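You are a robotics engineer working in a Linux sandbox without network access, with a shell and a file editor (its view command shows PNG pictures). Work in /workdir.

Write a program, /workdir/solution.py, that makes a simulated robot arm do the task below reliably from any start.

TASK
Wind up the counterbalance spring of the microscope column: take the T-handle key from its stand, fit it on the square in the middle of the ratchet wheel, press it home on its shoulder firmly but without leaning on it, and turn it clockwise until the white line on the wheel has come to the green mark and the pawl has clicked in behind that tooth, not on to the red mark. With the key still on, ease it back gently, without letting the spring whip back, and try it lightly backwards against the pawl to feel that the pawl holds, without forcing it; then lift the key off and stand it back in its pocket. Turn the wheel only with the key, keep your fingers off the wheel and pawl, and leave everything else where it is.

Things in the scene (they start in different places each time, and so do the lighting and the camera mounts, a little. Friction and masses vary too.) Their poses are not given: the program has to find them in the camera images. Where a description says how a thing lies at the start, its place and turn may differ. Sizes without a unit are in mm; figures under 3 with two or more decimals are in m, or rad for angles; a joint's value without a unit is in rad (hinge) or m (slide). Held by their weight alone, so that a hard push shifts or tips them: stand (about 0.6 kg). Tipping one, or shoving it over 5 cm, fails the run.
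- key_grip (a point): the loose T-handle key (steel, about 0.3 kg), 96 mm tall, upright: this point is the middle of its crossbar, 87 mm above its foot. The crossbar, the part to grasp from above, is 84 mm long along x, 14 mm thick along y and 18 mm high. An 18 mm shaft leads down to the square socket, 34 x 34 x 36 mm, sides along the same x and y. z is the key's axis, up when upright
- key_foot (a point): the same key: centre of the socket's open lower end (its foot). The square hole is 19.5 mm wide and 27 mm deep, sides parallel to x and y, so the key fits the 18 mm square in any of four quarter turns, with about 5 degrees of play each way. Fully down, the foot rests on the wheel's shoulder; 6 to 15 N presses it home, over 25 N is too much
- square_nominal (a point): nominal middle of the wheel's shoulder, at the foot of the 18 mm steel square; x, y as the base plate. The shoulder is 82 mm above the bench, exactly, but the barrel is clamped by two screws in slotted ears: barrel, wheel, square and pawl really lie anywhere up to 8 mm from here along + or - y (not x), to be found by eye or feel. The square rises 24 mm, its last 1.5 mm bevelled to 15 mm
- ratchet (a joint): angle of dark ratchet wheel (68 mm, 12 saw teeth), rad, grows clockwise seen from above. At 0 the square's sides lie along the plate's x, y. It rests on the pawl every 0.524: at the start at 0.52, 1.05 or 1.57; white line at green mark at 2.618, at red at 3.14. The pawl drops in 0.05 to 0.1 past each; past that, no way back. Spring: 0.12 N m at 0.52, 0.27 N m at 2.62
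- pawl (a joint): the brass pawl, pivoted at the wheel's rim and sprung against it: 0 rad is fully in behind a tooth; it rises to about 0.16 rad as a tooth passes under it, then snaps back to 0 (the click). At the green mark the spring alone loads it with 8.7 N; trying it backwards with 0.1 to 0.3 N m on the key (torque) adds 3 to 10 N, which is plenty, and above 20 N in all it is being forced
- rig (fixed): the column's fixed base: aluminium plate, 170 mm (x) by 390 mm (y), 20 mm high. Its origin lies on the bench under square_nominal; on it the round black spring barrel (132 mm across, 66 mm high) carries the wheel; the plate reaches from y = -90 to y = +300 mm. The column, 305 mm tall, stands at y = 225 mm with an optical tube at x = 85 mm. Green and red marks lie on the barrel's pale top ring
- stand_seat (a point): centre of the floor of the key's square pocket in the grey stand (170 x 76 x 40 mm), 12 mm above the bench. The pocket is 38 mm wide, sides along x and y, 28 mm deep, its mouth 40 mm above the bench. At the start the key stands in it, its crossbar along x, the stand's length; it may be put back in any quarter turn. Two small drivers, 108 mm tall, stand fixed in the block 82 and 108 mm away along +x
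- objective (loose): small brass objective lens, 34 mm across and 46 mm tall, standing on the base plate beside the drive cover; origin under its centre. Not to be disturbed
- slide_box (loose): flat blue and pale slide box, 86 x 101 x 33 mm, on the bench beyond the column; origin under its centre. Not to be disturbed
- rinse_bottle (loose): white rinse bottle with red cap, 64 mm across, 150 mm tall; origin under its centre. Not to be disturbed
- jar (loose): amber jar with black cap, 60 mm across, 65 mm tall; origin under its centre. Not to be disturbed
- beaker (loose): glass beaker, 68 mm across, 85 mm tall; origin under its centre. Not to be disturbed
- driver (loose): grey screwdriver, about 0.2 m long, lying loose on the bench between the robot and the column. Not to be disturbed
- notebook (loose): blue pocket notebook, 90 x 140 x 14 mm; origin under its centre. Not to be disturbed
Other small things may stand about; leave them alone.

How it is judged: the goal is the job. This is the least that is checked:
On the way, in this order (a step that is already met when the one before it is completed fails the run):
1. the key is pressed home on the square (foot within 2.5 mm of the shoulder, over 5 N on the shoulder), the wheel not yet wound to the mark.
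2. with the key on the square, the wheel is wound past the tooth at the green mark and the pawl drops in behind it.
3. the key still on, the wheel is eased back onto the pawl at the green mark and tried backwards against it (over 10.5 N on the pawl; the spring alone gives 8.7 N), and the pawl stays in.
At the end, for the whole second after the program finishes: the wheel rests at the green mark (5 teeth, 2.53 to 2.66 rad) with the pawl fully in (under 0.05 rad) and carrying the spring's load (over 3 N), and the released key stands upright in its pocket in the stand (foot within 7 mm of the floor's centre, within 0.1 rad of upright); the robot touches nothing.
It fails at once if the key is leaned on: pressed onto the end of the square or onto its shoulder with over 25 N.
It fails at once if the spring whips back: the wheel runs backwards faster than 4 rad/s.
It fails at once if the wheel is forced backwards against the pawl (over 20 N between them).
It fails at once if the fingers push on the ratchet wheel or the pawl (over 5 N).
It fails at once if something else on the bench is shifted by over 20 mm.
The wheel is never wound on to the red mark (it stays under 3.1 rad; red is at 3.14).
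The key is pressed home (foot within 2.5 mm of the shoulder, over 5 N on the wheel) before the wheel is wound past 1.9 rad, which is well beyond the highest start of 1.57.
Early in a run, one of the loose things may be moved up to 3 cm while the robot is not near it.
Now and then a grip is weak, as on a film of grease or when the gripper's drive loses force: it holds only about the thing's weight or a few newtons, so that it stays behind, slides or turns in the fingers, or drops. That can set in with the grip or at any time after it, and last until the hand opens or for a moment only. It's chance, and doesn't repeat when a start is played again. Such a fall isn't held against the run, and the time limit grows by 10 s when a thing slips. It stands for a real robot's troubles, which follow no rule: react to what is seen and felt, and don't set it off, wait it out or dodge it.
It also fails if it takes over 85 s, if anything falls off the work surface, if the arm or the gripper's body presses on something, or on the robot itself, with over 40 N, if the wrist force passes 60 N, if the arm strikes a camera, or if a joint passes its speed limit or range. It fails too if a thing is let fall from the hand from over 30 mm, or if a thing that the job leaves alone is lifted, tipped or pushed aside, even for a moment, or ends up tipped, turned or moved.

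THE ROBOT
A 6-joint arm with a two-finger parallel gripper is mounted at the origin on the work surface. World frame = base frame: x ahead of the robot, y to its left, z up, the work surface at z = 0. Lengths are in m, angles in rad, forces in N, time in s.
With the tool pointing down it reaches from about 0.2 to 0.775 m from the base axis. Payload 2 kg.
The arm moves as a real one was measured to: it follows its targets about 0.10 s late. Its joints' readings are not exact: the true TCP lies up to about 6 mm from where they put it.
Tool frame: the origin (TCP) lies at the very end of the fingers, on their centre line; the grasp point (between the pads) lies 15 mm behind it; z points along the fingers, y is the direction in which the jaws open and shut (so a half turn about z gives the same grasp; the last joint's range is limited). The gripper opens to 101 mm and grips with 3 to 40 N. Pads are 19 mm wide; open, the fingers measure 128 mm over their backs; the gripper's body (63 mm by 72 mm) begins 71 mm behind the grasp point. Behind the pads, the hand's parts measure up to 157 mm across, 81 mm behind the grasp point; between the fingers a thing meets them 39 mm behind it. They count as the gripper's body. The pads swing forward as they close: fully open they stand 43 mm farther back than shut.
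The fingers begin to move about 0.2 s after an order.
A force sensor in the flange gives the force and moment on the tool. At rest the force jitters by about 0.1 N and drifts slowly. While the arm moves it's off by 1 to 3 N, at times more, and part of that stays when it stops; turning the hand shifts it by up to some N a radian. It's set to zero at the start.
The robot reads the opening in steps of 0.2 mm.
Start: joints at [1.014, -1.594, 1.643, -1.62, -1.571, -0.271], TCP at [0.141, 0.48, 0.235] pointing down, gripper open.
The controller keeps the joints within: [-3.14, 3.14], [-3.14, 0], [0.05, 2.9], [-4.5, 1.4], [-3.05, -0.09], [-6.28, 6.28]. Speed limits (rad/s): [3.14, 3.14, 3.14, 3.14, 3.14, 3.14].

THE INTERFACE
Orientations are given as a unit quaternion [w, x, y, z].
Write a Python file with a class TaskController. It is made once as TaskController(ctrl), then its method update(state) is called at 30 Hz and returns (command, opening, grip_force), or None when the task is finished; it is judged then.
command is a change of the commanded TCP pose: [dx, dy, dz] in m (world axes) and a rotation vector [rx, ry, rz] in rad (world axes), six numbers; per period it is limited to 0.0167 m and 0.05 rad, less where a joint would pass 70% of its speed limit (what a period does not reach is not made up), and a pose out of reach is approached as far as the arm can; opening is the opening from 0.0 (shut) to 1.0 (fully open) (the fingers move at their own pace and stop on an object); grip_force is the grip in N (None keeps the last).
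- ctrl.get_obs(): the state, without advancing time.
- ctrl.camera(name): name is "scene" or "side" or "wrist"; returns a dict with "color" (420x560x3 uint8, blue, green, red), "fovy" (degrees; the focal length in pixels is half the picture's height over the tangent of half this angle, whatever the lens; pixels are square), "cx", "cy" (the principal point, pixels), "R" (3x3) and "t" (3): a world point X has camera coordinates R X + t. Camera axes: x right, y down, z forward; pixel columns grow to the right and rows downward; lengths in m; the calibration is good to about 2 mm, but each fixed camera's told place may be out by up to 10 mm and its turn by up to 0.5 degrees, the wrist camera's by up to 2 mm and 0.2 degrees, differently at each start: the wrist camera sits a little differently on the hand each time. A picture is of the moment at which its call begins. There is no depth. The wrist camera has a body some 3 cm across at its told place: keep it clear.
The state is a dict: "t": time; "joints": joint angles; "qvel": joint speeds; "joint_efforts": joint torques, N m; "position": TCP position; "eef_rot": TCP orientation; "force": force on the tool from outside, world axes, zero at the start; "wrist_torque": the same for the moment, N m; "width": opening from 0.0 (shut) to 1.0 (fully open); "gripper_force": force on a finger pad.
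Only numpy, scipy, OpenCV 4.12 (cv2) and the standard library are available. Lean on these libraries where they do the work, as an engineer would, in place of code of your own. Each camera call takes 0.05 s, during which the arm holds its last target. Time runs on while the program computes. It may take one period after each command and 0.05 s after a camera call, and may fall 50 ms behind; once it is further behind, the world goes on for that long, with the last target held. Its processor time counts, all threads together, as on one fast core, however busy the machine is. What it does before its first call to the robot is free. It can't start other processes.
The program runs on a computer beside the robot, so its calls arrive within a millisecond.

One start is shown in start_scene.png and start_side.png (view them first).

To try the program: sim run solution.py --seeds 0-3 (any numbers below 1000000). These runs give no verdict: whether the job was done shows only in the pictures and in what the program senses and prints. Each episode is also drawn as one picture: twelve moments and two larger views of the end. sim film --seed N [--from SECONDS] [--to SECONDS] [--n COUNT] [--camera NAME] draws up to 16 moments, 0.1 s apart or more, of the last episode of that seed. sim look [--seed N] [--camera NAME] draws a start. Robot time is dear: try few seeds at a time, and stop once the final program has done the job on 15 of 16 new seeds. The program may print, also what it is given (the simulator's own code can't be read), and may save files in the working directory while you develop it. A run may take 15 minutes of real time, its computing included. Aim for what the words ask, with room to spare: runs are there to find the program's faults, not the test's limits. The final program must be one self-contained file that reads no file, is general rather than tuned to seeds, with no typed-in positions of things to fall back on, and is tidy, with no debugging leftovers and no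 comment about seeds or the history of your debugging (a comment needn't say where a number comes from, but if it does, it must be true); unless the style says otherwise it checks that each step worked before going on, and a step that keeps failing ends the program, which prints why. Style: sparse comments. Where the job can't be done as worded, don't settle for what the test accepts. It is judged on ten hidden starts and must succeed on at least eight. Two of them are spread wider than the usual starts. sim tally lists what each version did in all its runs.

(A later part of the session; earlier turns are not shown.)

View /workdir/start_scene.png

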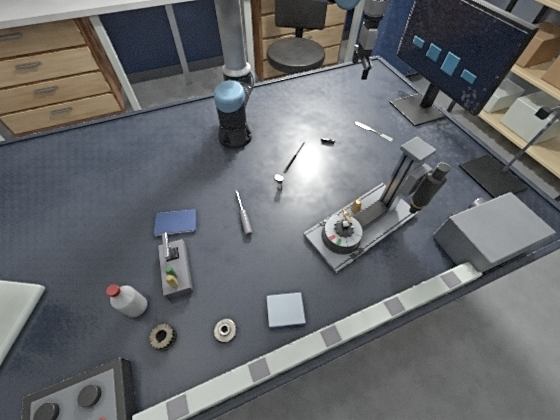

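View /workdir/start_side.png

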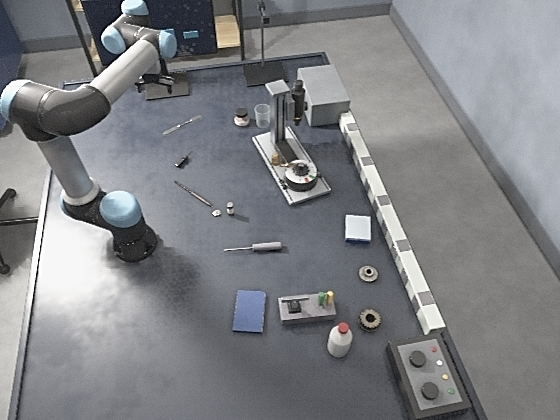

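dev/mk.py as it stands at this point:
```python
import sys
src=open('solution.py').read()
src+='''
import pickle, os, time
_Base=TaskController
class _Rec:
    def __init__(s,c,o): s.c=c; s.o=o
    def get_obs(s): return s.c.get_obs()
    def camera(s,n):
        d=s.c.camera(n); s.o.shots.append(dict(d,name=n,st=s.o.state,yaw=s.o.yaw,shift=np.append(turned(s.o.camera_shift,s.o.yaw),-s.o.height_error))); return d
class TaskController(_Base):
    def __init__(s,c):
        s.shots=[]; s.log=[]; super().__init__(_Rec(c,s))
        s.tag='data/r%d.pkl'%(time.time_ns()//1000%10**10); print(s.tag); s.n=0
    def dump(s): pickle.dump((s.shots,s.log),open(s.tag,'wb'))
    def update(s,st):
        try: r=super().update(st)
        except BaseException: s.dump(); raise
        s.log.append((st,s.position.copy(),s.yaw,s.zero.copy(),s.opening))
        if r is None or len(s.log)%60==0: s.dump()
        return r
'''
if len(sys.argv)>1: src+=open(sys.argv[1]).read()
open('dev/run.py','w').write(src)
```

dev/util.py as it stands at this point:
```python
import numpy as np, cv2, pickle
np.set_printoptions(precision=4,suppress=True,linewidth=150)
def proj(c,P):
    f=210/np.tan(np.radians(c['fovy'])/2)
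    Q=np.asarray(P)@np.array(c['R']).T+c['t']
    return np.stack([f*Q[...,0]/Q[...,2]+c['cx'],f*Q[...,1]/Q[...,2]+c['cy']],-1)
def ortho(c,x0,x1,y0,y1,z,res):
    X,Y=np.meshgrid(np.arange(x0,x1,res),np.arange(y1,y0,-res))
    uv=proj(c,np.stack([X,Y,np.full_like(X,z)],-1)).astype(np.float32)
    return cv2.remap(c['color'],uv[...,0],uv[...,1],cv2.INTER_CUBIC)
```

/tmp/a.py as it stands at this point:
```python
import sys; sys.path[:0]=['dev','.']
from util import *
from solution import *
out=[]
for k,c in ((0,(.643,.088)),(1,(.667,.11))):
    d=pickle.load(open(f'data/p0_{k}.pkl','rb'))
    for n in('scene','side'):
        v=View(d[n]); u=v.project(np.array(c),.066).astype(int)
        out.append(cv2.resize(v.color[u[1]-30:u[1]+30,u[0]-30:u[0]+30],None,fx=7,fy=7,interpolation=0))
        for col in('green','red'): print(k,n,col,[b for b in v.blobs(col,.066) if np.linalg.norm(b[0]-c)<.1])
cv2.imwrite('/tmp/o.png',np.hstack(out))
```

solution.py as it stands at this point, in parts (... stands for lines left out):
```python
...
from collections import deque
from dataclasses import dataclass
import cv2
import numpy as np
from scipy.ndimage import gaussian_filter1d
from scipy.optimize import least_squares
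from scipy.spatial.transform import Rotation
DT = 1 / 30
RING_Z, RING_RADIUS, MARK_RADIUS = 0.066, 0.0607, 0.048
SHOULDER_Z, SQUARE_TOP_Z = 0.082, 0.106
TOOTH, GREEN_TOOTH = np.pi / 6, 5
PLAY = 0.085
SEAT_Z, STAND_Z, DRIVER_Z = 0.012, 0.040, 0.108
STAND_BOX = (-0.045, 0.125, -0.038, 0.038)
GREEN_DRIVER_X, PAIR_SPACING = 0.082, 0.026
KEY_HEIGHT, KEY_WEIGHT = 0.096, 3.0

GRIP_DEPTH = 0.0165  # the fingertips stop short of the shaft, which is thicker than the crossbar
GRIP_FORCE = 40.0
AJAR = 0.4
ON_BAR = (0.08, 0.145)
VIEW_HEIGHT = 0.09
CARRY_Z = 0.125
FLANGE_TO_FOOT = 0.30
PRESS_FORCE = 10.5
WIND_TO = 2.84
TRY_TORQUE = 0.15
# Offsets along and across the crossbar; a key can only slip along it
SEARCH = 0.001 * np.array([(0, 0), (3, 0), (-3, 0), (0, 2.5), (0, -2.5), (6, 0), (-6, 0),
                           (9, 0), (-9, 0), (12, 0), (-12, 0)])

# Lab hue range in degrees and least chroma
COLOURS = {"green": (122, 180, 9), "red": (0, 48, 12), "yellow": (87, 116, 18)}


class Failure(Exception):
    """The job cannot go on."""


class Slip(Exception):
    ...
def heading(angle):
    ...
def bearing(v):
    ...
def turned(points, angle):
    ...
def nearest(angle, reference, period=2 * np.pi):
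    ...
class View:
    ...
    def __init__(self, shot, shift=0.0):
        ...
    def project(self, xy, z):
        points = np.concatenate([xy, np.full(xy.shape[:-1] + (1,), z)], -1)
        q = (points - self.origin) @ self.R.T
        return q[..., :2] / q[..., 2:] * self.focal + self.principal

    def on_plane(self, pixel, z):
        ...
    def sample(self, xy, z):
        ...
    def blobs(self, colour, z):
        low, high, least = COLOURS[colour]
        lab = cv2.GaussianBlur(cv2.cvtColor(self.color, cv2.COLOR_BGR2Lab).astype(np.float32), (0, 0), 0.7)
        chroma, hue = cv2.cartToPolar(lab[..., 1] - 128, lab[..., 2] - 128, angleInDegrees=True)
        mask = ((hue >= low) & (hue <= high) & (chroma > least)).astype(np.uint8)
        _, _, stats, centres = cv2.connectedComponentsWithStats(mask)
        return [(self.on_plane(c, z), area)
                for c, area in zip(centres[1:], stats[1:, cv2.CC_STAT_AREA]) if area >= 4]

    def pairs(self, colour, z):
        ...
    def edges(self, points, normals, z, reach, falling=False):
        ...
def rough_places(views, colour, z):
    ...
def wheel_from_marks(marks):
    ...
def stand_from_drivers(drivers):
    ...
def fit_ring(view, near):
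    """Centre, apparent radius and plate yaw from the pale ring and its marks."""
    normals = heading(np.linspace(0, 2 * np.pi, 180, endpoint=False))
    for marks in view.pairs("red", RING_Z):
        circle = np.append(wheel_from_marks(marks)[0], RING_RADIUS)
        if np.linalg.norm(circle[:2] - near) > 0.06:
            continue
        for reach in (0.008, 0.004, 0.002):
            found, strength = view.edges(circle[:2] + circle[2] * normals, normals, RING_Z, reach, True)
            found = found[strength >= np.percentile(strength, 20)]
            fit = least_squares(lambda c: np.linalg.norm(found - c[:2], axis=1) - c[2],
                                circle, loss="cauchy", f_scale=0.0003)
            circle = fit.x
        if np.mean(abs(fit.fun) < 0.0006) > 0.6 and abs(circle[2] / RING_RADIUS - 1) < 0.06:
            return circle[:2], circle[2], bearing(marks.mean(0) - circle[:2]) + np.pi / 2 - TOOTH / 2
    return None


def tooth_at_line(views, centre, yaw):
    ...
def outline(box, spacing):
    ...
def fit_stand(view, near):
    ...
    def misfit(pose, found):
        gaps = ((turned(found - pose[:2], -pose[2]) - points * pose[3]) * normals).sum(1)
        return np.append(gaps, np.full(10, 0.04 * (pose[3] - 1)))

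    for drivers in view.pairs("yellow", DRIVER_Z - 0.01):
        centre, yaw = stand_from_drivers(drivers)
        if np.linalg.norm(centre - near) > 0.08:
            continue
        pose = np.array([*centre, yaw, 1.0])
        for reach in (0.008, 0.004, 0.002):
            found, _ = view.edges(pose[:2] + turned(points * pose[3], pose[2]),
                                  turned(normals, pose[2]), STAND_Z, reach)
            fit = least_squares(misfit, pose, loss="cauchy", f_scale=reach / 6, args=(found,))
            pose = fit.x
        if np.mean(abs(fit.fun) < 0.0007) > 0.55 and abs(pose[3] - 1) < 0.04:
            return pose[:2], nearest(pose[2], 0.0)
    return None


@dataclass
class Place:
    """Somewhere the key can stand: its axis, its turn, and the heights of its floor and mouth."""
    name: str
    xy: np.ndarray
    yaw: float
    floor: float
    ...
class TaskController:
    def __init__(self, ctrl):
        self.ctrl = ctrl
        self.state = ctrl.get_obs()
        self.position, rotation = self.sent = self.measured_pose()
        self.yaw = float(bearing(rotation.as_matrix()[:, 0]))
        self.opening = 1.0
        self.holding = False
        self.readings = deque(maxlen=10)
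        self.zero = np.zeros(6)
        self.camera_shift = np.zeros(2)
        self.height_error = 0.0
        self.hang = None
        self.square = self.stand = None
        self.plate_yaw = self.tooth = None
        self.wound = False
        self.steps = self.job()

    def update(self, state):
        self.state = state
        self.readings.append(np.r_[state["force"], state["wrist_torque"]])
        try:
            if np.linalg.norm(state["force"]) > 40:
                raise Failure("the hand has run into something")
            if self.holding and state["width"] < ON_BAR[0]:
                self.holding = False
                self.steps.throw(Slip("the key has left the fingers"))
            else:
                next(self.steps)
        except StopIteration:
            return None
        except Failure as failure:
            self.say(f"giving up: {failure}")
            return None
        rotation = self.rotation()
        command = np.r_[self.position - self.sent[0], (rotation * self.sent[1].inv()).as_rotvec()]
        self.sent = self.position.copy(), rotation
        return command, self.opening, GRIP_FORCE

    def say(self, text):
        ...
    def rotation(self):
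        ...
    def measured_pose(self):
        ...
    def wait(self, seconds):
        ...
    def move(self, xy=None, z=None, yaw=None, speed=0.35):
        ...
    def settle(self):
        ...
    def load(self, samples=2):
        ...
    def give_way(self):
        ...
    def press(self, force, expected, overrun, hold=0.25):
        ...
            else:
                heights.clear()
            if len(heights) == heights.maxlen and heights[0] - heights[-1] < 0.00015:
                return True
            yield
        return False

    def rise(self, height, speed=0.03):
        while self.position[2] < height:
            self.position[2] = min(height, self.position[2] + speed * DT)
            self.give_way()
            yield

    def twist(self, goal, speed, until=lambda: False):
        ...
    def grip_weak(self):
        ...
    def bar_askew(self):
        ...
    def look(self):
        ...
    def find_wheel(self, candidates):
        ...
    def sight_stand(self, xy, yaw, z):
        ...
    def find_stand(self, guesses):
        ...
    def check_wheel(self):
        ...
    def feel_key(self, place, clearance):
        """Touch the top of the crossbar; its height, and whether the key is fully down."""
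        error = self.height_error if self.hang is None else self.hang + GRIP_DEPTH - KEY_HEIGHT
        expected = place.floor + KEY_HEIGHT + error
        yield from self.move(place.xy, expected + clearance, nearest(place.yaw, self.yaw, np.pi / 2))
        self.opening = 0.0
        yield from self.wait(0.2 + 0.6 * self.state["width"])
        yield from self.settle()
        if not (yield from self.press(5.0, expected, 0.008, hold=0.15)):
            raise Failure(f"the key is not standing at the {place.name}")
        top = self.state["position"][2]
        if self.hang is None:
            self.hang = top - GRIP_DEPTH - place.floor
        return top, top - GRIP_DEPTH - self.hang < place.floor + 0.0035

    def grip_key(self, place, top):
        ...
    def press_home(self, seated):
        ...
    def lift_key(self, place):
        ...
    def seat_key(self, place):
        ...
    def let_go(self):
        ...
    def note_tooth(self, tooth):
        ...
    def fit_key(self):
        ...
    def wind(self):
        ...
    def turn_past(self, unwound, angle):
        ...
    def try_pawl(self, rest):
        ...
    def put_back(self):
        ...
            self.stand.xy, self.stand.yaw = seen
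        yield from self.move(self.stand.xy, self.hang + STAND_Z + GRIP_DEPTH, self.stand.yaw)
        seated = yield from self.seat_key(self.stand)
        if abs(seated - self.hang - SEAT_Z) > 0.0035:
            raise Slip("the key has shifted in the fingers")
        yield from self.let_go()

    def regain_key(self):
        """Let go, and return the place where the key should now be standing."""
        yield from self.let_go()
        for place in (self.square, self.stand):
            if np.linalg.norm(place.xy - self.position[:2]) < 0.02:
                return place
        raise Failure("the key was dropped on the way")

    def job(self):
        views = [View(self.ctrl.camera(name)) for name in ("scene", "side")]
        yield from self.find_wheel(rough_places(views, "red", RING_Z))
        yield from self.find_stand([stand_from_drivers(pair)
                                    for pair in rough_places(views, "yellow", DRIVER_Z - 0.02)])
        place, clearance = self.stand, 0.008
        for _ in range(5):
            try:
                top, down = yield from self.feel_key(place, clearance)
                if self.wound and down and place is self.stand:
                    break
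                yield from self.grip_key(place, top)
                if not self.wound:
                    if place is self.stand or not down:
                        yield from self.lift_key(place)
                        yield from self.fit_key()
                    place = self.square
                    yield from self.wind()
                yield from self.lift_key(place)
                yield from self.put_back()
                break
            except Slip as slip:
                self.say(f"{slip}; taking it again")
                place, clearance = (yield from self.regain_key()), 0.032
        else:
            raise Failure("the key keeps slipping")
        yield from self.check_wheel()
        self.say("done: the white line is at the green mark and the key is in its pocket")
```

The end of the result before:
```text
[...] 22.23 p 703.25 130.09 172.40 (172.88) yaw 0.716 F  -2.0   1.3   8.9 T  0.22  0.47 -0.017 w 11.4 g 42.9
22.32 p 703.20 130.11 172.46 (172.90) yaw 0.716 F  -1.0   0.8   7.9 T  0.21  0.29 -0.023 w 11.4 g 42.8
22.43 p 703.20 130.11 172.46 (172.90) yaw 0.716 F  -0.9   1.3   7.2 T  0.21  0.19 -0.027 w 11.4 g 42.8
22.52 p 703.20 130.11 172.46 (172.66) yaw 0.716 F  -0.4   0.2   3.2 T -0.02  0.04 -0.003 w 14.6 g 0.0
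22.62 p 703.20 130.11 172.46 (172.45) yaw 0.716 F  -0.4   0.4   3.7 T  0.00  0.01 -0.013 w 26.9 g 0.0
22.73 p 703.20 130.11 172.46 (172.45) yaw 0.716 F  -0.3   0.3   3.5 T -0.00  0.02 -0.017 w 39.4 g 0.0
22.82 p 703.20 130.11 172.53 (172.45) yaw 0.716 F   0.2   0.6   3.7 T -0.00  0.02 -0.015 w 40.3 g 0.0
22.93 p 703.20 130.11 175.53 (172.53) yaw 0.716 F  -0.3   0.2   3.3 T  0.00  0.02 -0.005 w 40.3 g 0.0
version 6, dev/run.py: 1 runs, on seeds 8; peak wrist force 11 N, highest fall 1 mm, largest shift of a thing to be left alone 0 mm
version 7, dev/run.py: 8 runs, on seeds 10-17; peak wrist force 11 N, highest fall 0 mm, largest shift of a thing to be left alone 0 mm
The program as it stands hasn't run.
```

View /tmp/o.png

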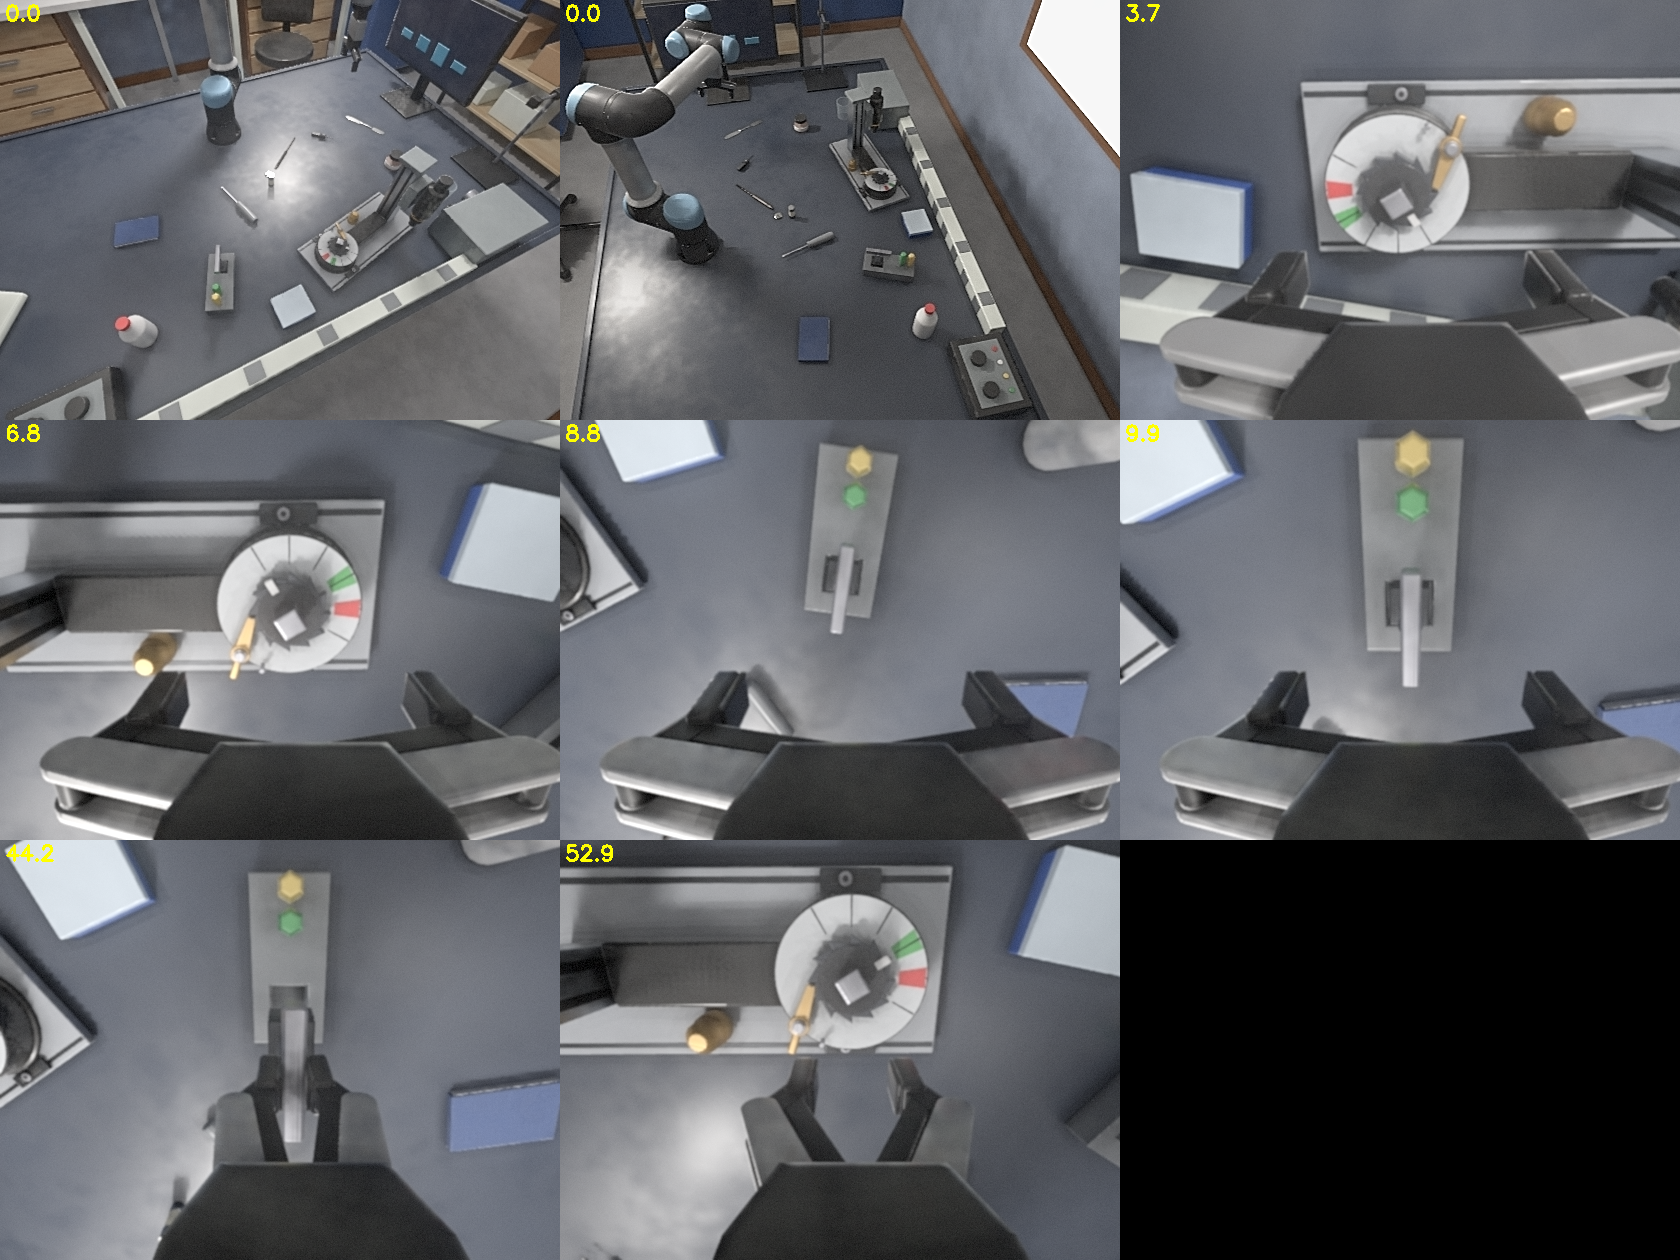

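```bash
cd /workdir; . dev/fn.sh; cat > /tmp/extra.py <<'E'

_B3=TaskController
class TaskController(_B3):
    def regain_key(s):
        s.opening=1.0
        xy=s.state['position'][:2].copy()
        yield from s.move(xy,0.22)
        yield from s.wait(.6)
        yield from s.look()
        raise Failure('seen')
E
for a in "20 0.45" "21 0.6" "22 0.75" "23 0.3"; do set -- $a; (echo "PLAN=[('fit_key',$2,0.25,'open')]"; cat dev/inject.py /tmp/extra.py) > /tmp/inj.py; python3 dev/mk.py /tmp/inj.py; sim run dev/run.py --seeds $1 | grep -v drawn; done > /tmp/out; cat /tmp/out; cat > /tmp/a.py <<'E'
import sys,re; sys.path[:0]=['dev','.']
from util import *
im=[pickle.load(open(f,'rb'))[0][-1]['color'] for f in re.findall(r'data/\S+pkl',open('/tmp/out').read())]
cv2.imwrite('/tmp/o.png',cv2.resize(np.vstack([np.hstack(im[:2]),np.hstack(im[2:])]),None,fx=1.5,fy=1.5))
E
python3 /tmp/a.py
```

View /tmp/o.png

```text
seed 20: ran (20.11 s, 0.06 s of it while the program computed)
  peaks (forces smoothed over 0.04 s; joint_speed as a share of its limit): {'wrist_N': 9.86, 'joint_speed': 0.57}
  printed:
    data/r8487426592.pkl
      6.5 s  wheel at [0.5255 0.1224], resting on tooth 1
      9.6 s  stand at [ 0.5383 -0.2222]
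    inject ['fit_key', 0.45, 0.25, 'open'] at 16.8083
     17.4 s  the key has left the fingers; taking it again
     18.8 s  giving up: seen
1 run
seed 21: ran (19.84 s, 0.06 s of it while the program computed)
  peaks (forces smoothed over 0.04 s; joint_speed as a share of its limit): {'wrist_N': 7.45, 'joint_speed': 0.61}
  printed:
    data/r8509446822.pkl
      6.6 s  wheel at [ 0.4847 -0.0454], resting on tooth 1
      9.3 s  stand at [ 0.5952 -0.2281]
    inject ['fit_key', 0.6, 0.25, 'open'] at 16.6583
     17.2 s  the key has left the fingers; taking it again
     18.5 s  giving up: seen
1 run
seed 22: ran (20.61 s, 0.06 s of it while the program computed)
  peaks (forces smoothed over 0.04 s; joint_speed as a share of its limit): {'wrist_N': 9.03, 'joint_speed': 0.48}
  printed:
    data/r8525854942.pkl
      6.9 s  wheel at [0.6623 0.0199], resting on tooth 1
      9.9 s  stand at [ 0.5109 -0.2422]
    inject ['fit_key', 0.75, 0.25, 'open'] at 17.4417
     18.0 s  the key has left the fingers; taking it again
     19.3 s  giving up: seen
1 run
seed 23: ran (20.37 s, 0.06 s of it while the program computed)
  peaks (forces smoothed over 0.04 s; joint_speed as a share of its limit): {'wrist_N': 8.63, 'joint_speed': 0.48}
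  printed:
    data/r8543525367.pkl
      6.4 s  wheel at [0.6102 0.0859], resting on tooth 2
      9.7 s  stand at [ 0.5236 -0.326 ]
    inject ['fit_key', 0.3, 0.25, 'open'] at 17.0917
     17.7 s  the key has left the fingers; taking it again
     19.0 s  giving up: seen
1 run
```

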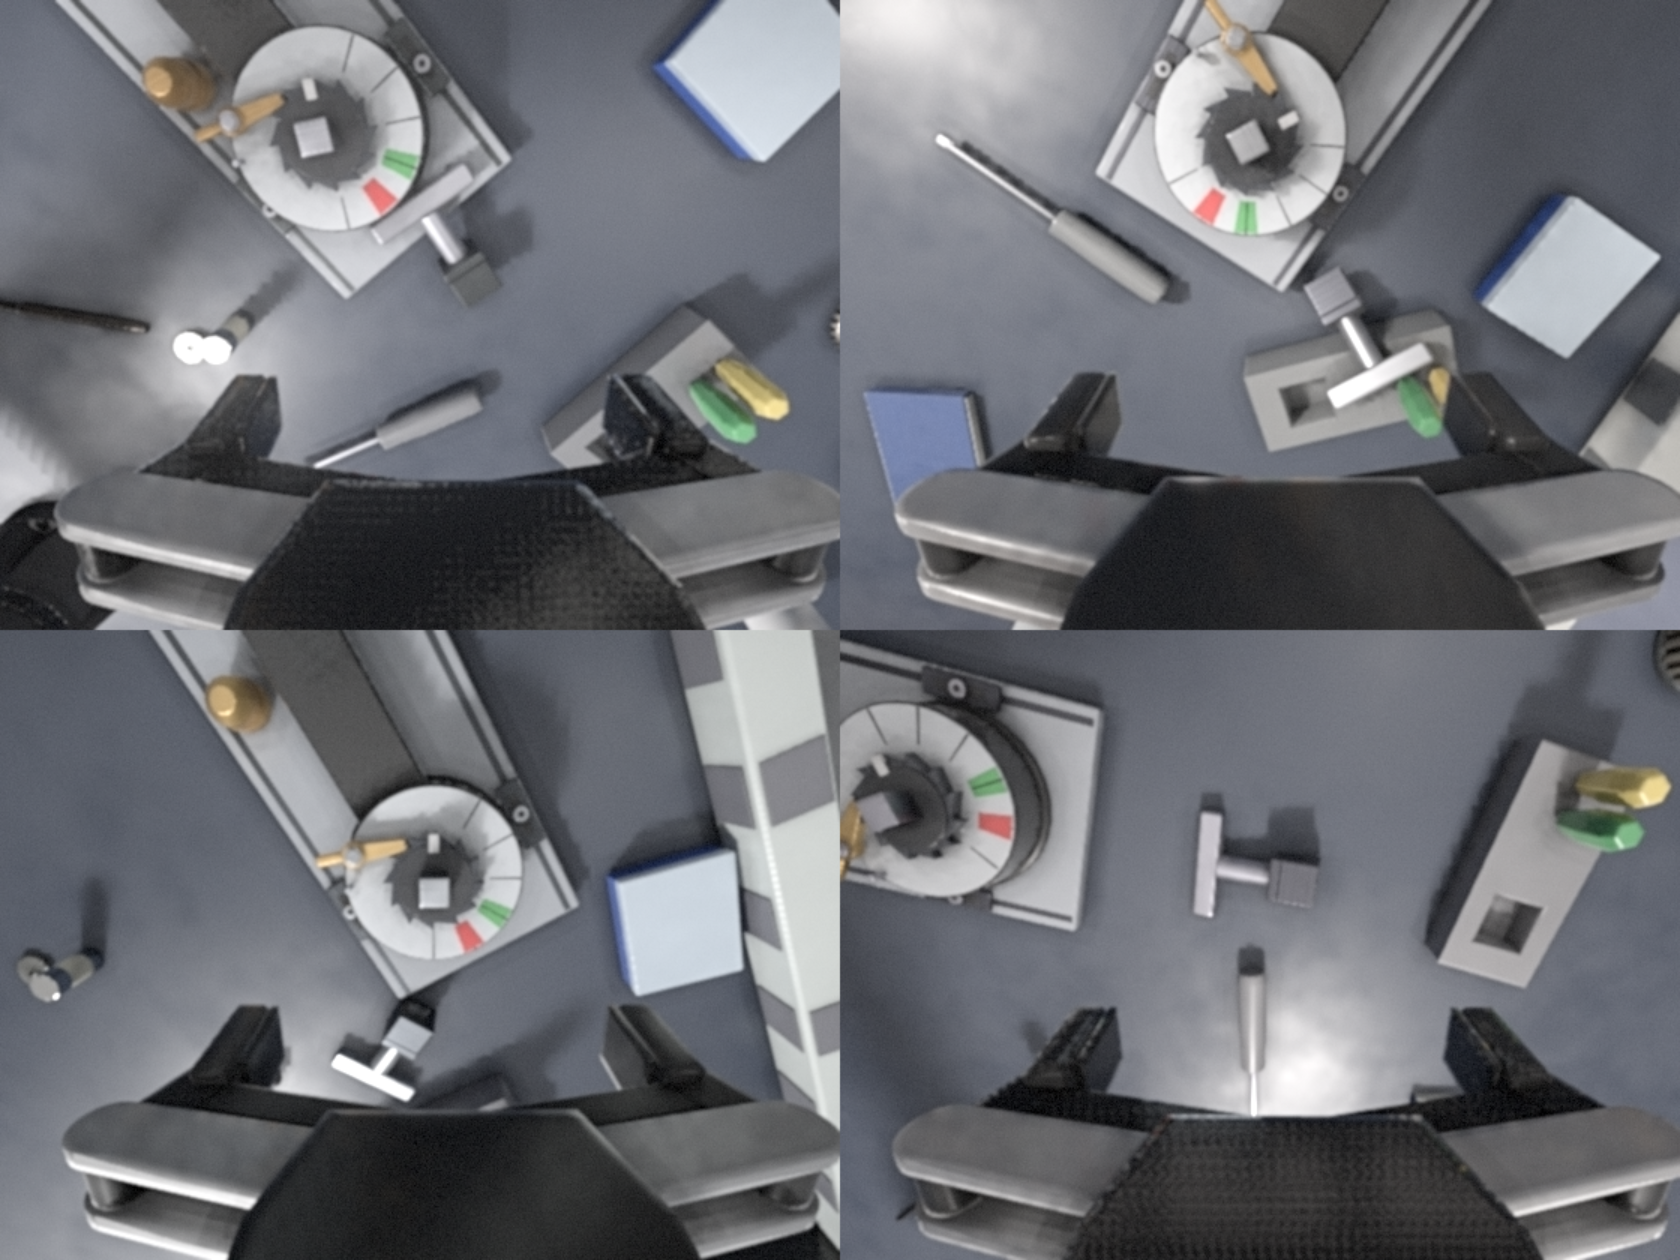

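```bash
cd /workdir; python3 - <<'E'
s=open('solution.py').read()
s=s.replace('''        points = np.concatenate([xy, np.full(xy.shape[:-1] + (1,), z)], -1)
''','''        points = np.concatenate([xy, np.broadcast_to(z, xy.shape[:-1])[..., None]], -1)
''')
s=s.replace('''COLOURS = {"green": (122, 180, 9), "red": (0, 48, 12), "yellow": (87, 116, 18)}''','''COLOURS = {"green": (122, 185, 9), "red": (-15, 52, 12), "yellow": (70, 118, 18)}''')
s=s.replace('((hue >= low) & (hue <= high) & (chroma > least))','(((hue - low) % 360 <= high - low) & (chroma > least))')
s=s.replace('''@dataclass''','''def leaning_key(points, poses):
    """Key-frame points of a key on its side; a pose is its foot's edge (x, y), bearing and lean."""
    x, y, z = points.T
    along, lean = heading(poses[:, 2:3]), poses[:, 3:4]
    y = y + SOCKET_HALF
    out = z * np.cos(lean) - y * np.sin(lean)
    up = z * np.sin(lean) + y * np.cos(lean) + SOCKET_HEIGHT * np.maximum(0, -np.sin(lean))
    return poses[:, None, :2] + out[..., None] * along + x[:, None] * turned(along, np.pi / 2), up


def key_contrast(views, poses, gap):
    """How well the outline of a key in each pose is borne out by edges in the pictures."""
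    shares = np.array([0.15, 0.5, 0.85])[:, None]
    start, end = KEY_EDGES[:, :1], KEY_EDGES[:, 1:]
    points = start + shares * (end - start)
    normals = np.cross(end - start, (0, 1, 0))
    normals *= gap / np.linalg.norm(normals, axis=-1, keepdims=True)
    sides = [leaning_key((points + sign * normals).reshape(-1, 3), poses) for sign in (1, -1)]
    steps = np.array([(v.sample(*sides[0]) - v.sample(*sides[1])).reshape(len(poses), -1, 3) for v in views])
    return np.exp(np.log(abs(np.median(steps, -1)).clip(2, 40)).mean((0, 2)))


def fit_fallen_key(views, near):
    """Search a grid of poses, then jostle the best of them."""
    grid = np.mgrid[-0.18:0.18:0.006, -0.18:0.18:0.006].reshape(2, -1).T + near
    poses = []
    for direction in np.arange(0, 2 * np.pi, np.pi / 16):
        for lean in (-0.1, 0.3, 0.65):
            batch = np.c_[grid, np.tile((direction, lean), (len(grid), 1))]
            poses.extend(batch[np.argsort(key_contrast(views[:1], batch, 0.004))[-4:]])
    poses = np.array(poses)
    random = np.random.default_rng(0)
    for gap in np.geomspace(0.004, 0.0012, 24):
        trials = poses + random.normal(size=(8, *poses.shape)) * (gap * np.array([0.6, 0.6, 12, 25]))
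        trials[0] = poses
        trials[..., 3] = trials[..., 3].clip(-0.17, 1.1)
        scores = key_contrast(views, trials.reshape(-1, 4), gap).reshape(8, -1)
        keep = np.argsort(-scores.max(0))[:round(0.9 * len(poses))]
        poses = trials[scores.argmax(0), np.arange(len(poses))][keep]
    return poses[0], scores.max()


@dataclass''')
s=s.replace('''KEY_WEIGHT = 0.096, 3.0
''','''KEY_WEIGHT = 0.096, 3.0
BAR_Z, SOCKET_HALF, SOCKET_HEIGHT = 0.087, 0.017, 0.036
# The edges that show from above when the key lies on its side: crossbar, shaft, socket
KEY_EDGES = 0.001 * np.array(
    [((a * s, y, b), (c * s, y, d)) for s in (1, -1) for a, b, c, d, y in (
        (0, 96, 42, 96, 7), (42, 96, 42, 78, 7), (42, 78, 9, 78, 7), (9, 78, 9, 42, 0),
        (17, 36, 17, 0, 17), (17, 0, 0, 0, 17), (17, 36, 0, 36, 17))])
''')
open('solution.py','w').write(s)
E
cat > /tmp/a.py <<'E'
import sys,re,time; sys.path[:0]=['dev','.']
from util import *
from solution import *
im=[]
for f in re.findall(r'data/\S+pkl',open('/tmp/out').read()):
    c=pickle.load(open(f,'rb'))[0][-1]; v=View(c,c['shift'])
    t=time.process_time(); p,sc=fit_fallen_key([v],c['st']['position'][:2]); print(p,sc,time.process_time()-t,c['st']['position'])
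    I=cv2.resize(c['color'],None,fx=1.5,fy=1.5)
    uv=(v.project(*leaning_key(KEY_EDGES.reshape(-1,3),p[None]))[0]*1.5+.25).reshape(-1,2,2)
    cv2.polylines(I,list(np.round(uv).astype(np.int32)),False,(0,0,255)); im.append(I)
cv2.imwrite('/tmp/o.png',np.vstack([np.hstack(im[:2]),np.hstack(im[2:])]))
E
python3 /tmp/a.py
```

View /tmp/o.png

```text
[0.5878 0.0457 3.1134 0.7616] 22.782566 2.959921509 [0.5295 0.022  0.22  ]
[ 0.5834 -0.137   5.6046  0.591 ] 35.75426 2.8870736929999996 [ 0.5217 -0.1065  0.22  ]
[ 0.5971 -0.0895  3.7396 -0.1689] 39.80024 2.8343786890000002 [0.6614 0.0185 0.22  ]
[ 0.5487 -0.1813  1.4022 -0.1537] 20.693802 2.8182929580000007 [ 0.5618 -0.1448  0.22  ]
```

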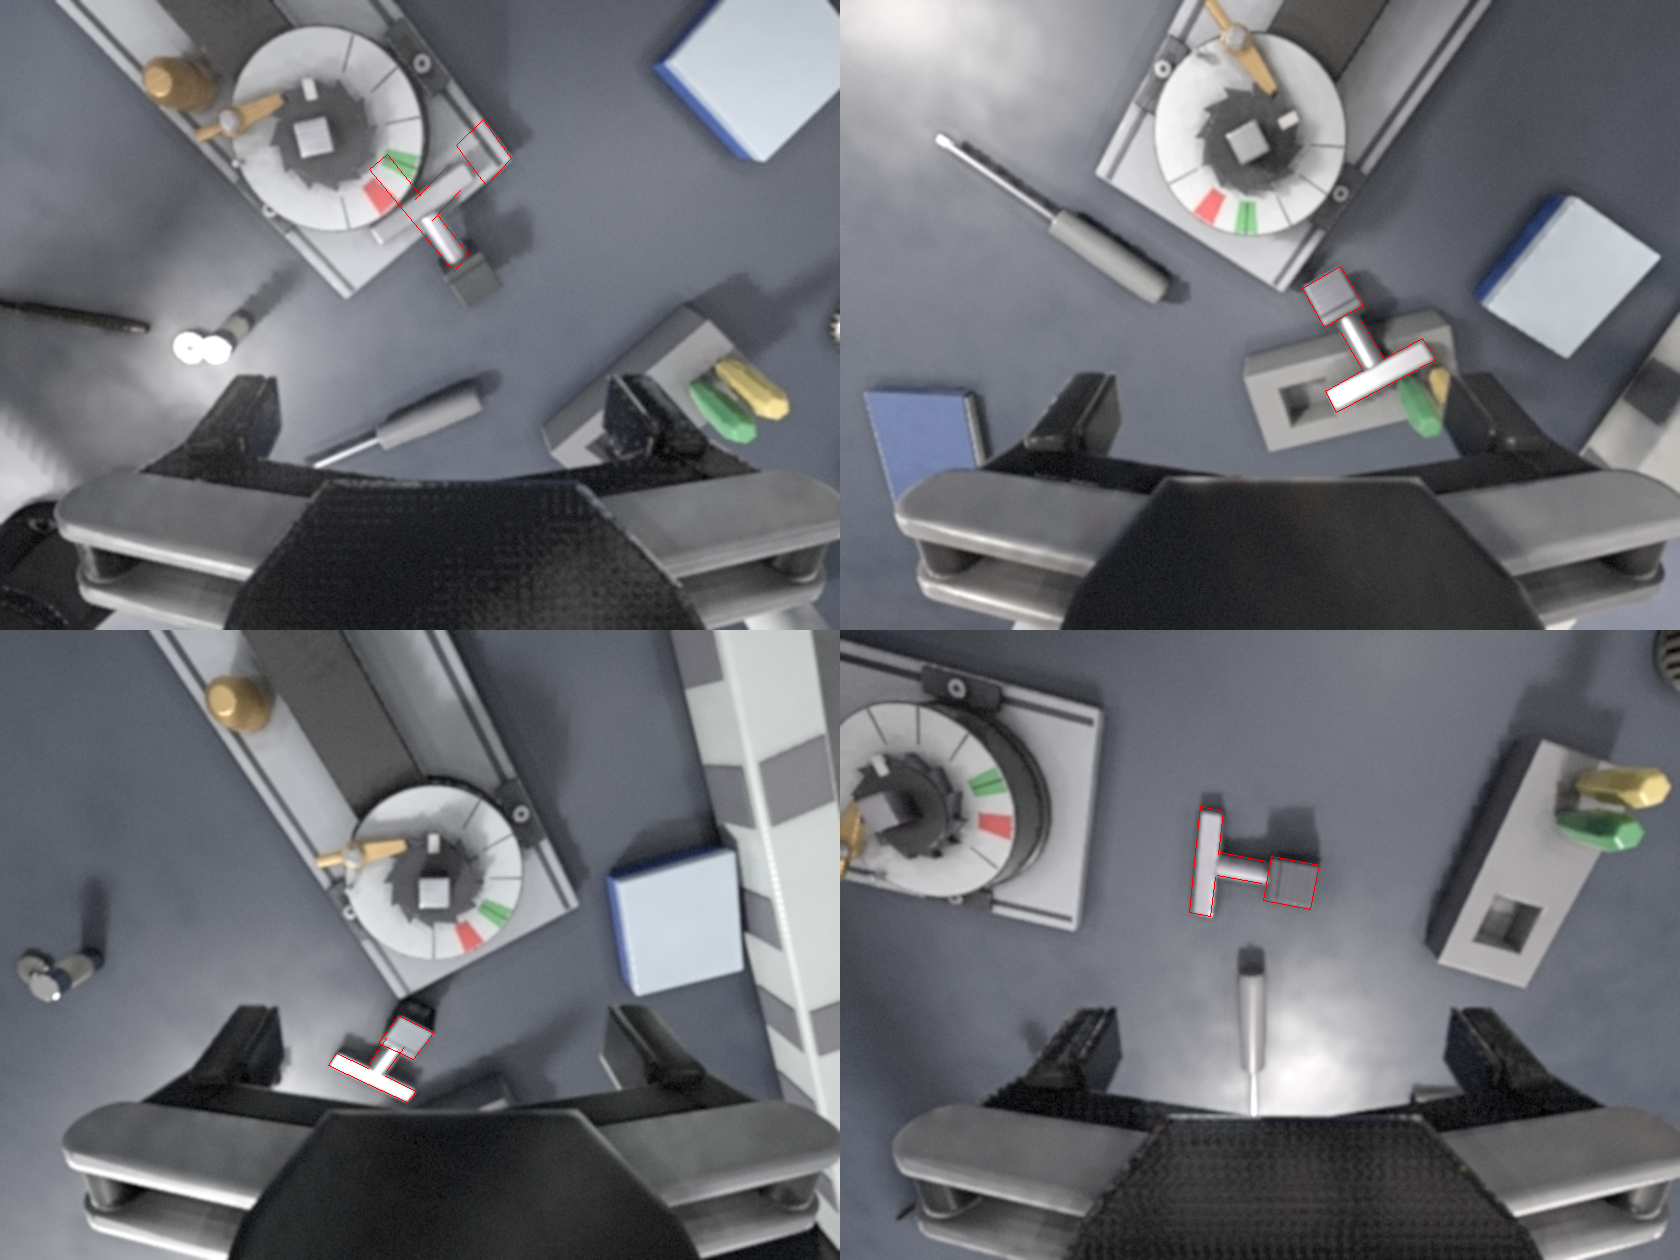

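```bash
cd /workdir; python3 - <<'E'
s=open('solution.py').read()
s=s.replace('.clip(2, 40)','.clip(2, 25)')
s=s.replace("grid = np.mgrid[-0.18:0.18:0.006, -0.18:0.18:0.006]","grid = np.mgrid[-0.16:0.16:0.006, -0.16:0.16:0.006]")
s=s.replace("GRIP_FORCE = 40.0\n","GRIP_FORCE, SWIVEL_FORCE = 40.0, 4.0\nPAD_RETREAT = 0.024  # how far back the fingertips stand when the jaws span the crossbar's length\n")
s=s.replace("self.opening = 1.0\n        self.holding","self.opening, self.grip = 1.0, GRIP_FORCE\n        self.holding").replace("return command, self.opening, GRIP_FORCE","return command, self.opening, self.grip")
a=s.index('    def regain_key(');b=s.index('    def job(')
s=s[:a]+'''    def regain_key(self):
        """Let go, and get the key standing with the hand above it; its place and the height of its top."""
        yield from self.let_go()
        for place in (self.square, self.stand):
            if np.linalg.norm(place.xy - self.position[:2]) < 0.02:
                top = yield from self.feel_key(place, 0.032)
                if top is not None:
                    return place, top
        self.say("the key has fallen")
        place = yield from self.stand_key_up((yield from self.find_fallen_key()))
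        top = yield from self.feel_key(place, 0.012)
        if top is None:
            raise Failure("the fallen key would not stand up")
        return place, top

'''+s[b:]
s=s.replace('''    # The job
''','''    def find_fallen_key(self):
        self.opening = 1.0
        yield from self.move(z=self.hang + CARRY_Z + 0.02)
        # The key rebounds from the barrel or the stand towards the gap between them
        near = 0.7 * self.position[:2] + 0.3 * (self.square.xy + self.stand.xy) / 2
        views = []
        for side in (-0.05, 0.05):
            yield from self.move(near + turned((-0.03, side), self.plate_yaw), yaw=self.plate_yaw)
            views.append((yield from self.look()))
        pose, contrast = fit_fallen_key(views, near)
        self.say(f"{pose} {contrast}")
        if contrast < 12:
            raise Failure("cannot find the fallen key")
        return pose

    def stand_key_up(self, pose):
        """Hold the crossbar lightly by its ends and swing it up over the edge of the foot."""
        def hand_at(lean):
            xy, z = leaning_key(np.array([[0, 0, BAR_Z]]), np.array([[*pose[:3], lean]]))
            bench = self.hang + GRIP_DEPTH - KEY_HEIGHT
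            return np.append(xy, z + bench - PAD_RETREAT - 0.005)

        start = hand_at(pose[3])
        yield from self.move(start[:2], SQUARE_TOP_Z, nearest(pose[2], self.yaw, np.pi))
        yield from self.settle()
        if (yield from self.probe(start[2])):
            raise Failure("no room for the fingers around the fallen key")
        self.opening, self.grip = 0.7, SWIVEL_FORCE
        yield from self.wait(0.9)
        if not 0.78 < self.state["width"] < 0.9:
            raise Failure("the fingers did not close on the ends of the crossbar")
        for share in (1 - np.cos(np.linspace(0, np.pi, round(2.5 / DT)))) / 2:
            self.position = hand_at(pose[3] + share * (np.pi / 2 - pose[3]))
            yield
        yield from self.wait(0.3)
        self.opening, self.grip = 1.0, GRIP_FORCE
        yield from self.wait(0.7)
        yield from self.move(z=SQUARE_TOP_Z + 0.02)
        yaw = nearest(pose[2] + np.pi / 2, self.stand.yaw, np.pi)
        yield from self.move(yaw=yaw)
        return Place("bench", self.position[:2].copy(), yaw, 0.0, 0.01)

    # The job
''')
s=s.replace('''    def rise(self''','''    def probe(self, height):
        """Sink to the height; True if something is in the way."""
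        while self.position[2] > height:
            if self.load()[2] > 4:
                return True
            self.position[2] -= 0.03 * DT
            yield
        return False

    def rise(self''')
s=s.replace('''its height, and whether the key is fully down."""''','''its height, or None if it is not there."""''')
s=s.replace('''            raise Failure(f"the key is not standing at the {place.name}")''','''            return None''')
s=s.replace('''        return top, top - GRIP_DEPTH - self.hang < place.floor + 0.0035''','''        return top''')
a=s.index('        place, clearance = self.stand');b=s.index('        else:\n            raise Failure("the key keeps')
s=s[:a]+'''        place = self.stand
        top = yield from self.feel_key(place, 0.008)
        if top is None:
            raise Failure("the key is not in its stand")
        for _ in range(5):
            down = top - GRIP_DEPTH - self.hang < place.floor + 0.0035
            if self.wound and down and place is self.stand:
                break
            try:
                yield from self.grip_key(place, top)
                if not self.wound:
                    if place is not self.square or not down:
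                        yield from self.lift_key(place)
                        yield from self.fit_key()
                    place = self.square
                    yield from self.wind()
                yield from self.lift_key(place)
                yield from self.put_back()
                break
            except Slip as slip:
                self.say(f"{slip}; taking it again")
                place, top = yield from self.regain_key()
'''+s[b:]
open('solution.py','w').write(s)
E
. dev/fn.sh; for a in "23 0.3" "20 0.45"; do set -- $a; mkinj "[('fit_key',$2,0.25,'open')]"; sim run dev/run.py --seeds $1 ; done
```

```text
seed 23: ran (75.08 s, 2.88 s of it while the program computed)
  peaks (forces smoothed over 0.04 s; joint_speed as a share of its limit): {'wrist_N': 11.68, 'joint_speed': 0.48}
  printed:
    data/r8646864293.pkl
      6.5 s  wheel at [0.6102 0.0859], resting on tooth 2
      9.7 s  stand at [ 0.5233 -0.3259]
    inject ['fit_key', 0.3, 0.25, 'open'] at 17.8333
     18.4 s  the key has left the fingers; taking it again
     19.5 s  the key has fallen
     22.1 s  [ 0.557051   -0.18746253  1.53088233 -0.17      ] 20.691997528076172
     50.8 s  key pressed home with 9.5 N
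     61.1 s  the pawl holds against 0.17 N m
     73.7 s  done: the white line is at the green mark and the key is in its pocket
seed 23 drawn, picture: /workdir/pics/film_26_23.png
1 run
seed 20: ran (29.69 s, 2.69 s of it while the program computed)
  peaks (forces smoothed over 0.04 s; joint_speed as a share of its limit): {'wrist_N': 52.27, 'joint_speed': 0.57}
  printed:
    data/r8708047674.pkl
      6.5 s  wheel at [0.5255 0.1224], resting on tooth 1
      9.6 s  stand at [ 0.5382 -0.2222]
    inject ['fit_key', 0.45, 0.25, 'open'] at 16.849999999999998
     17.4 s  the key has left the fingers; taking it again
     18.5 s  the key has fallen
     21.5 s  [0.53151917 0.0681836  1.39407666 0.27517737] 12.451005935668945
     28.4 s  giving up: no room for the fingers around the fallen key
seed 20 drawn, picture: /workdir/pics/film_27_20.png
1 run
```

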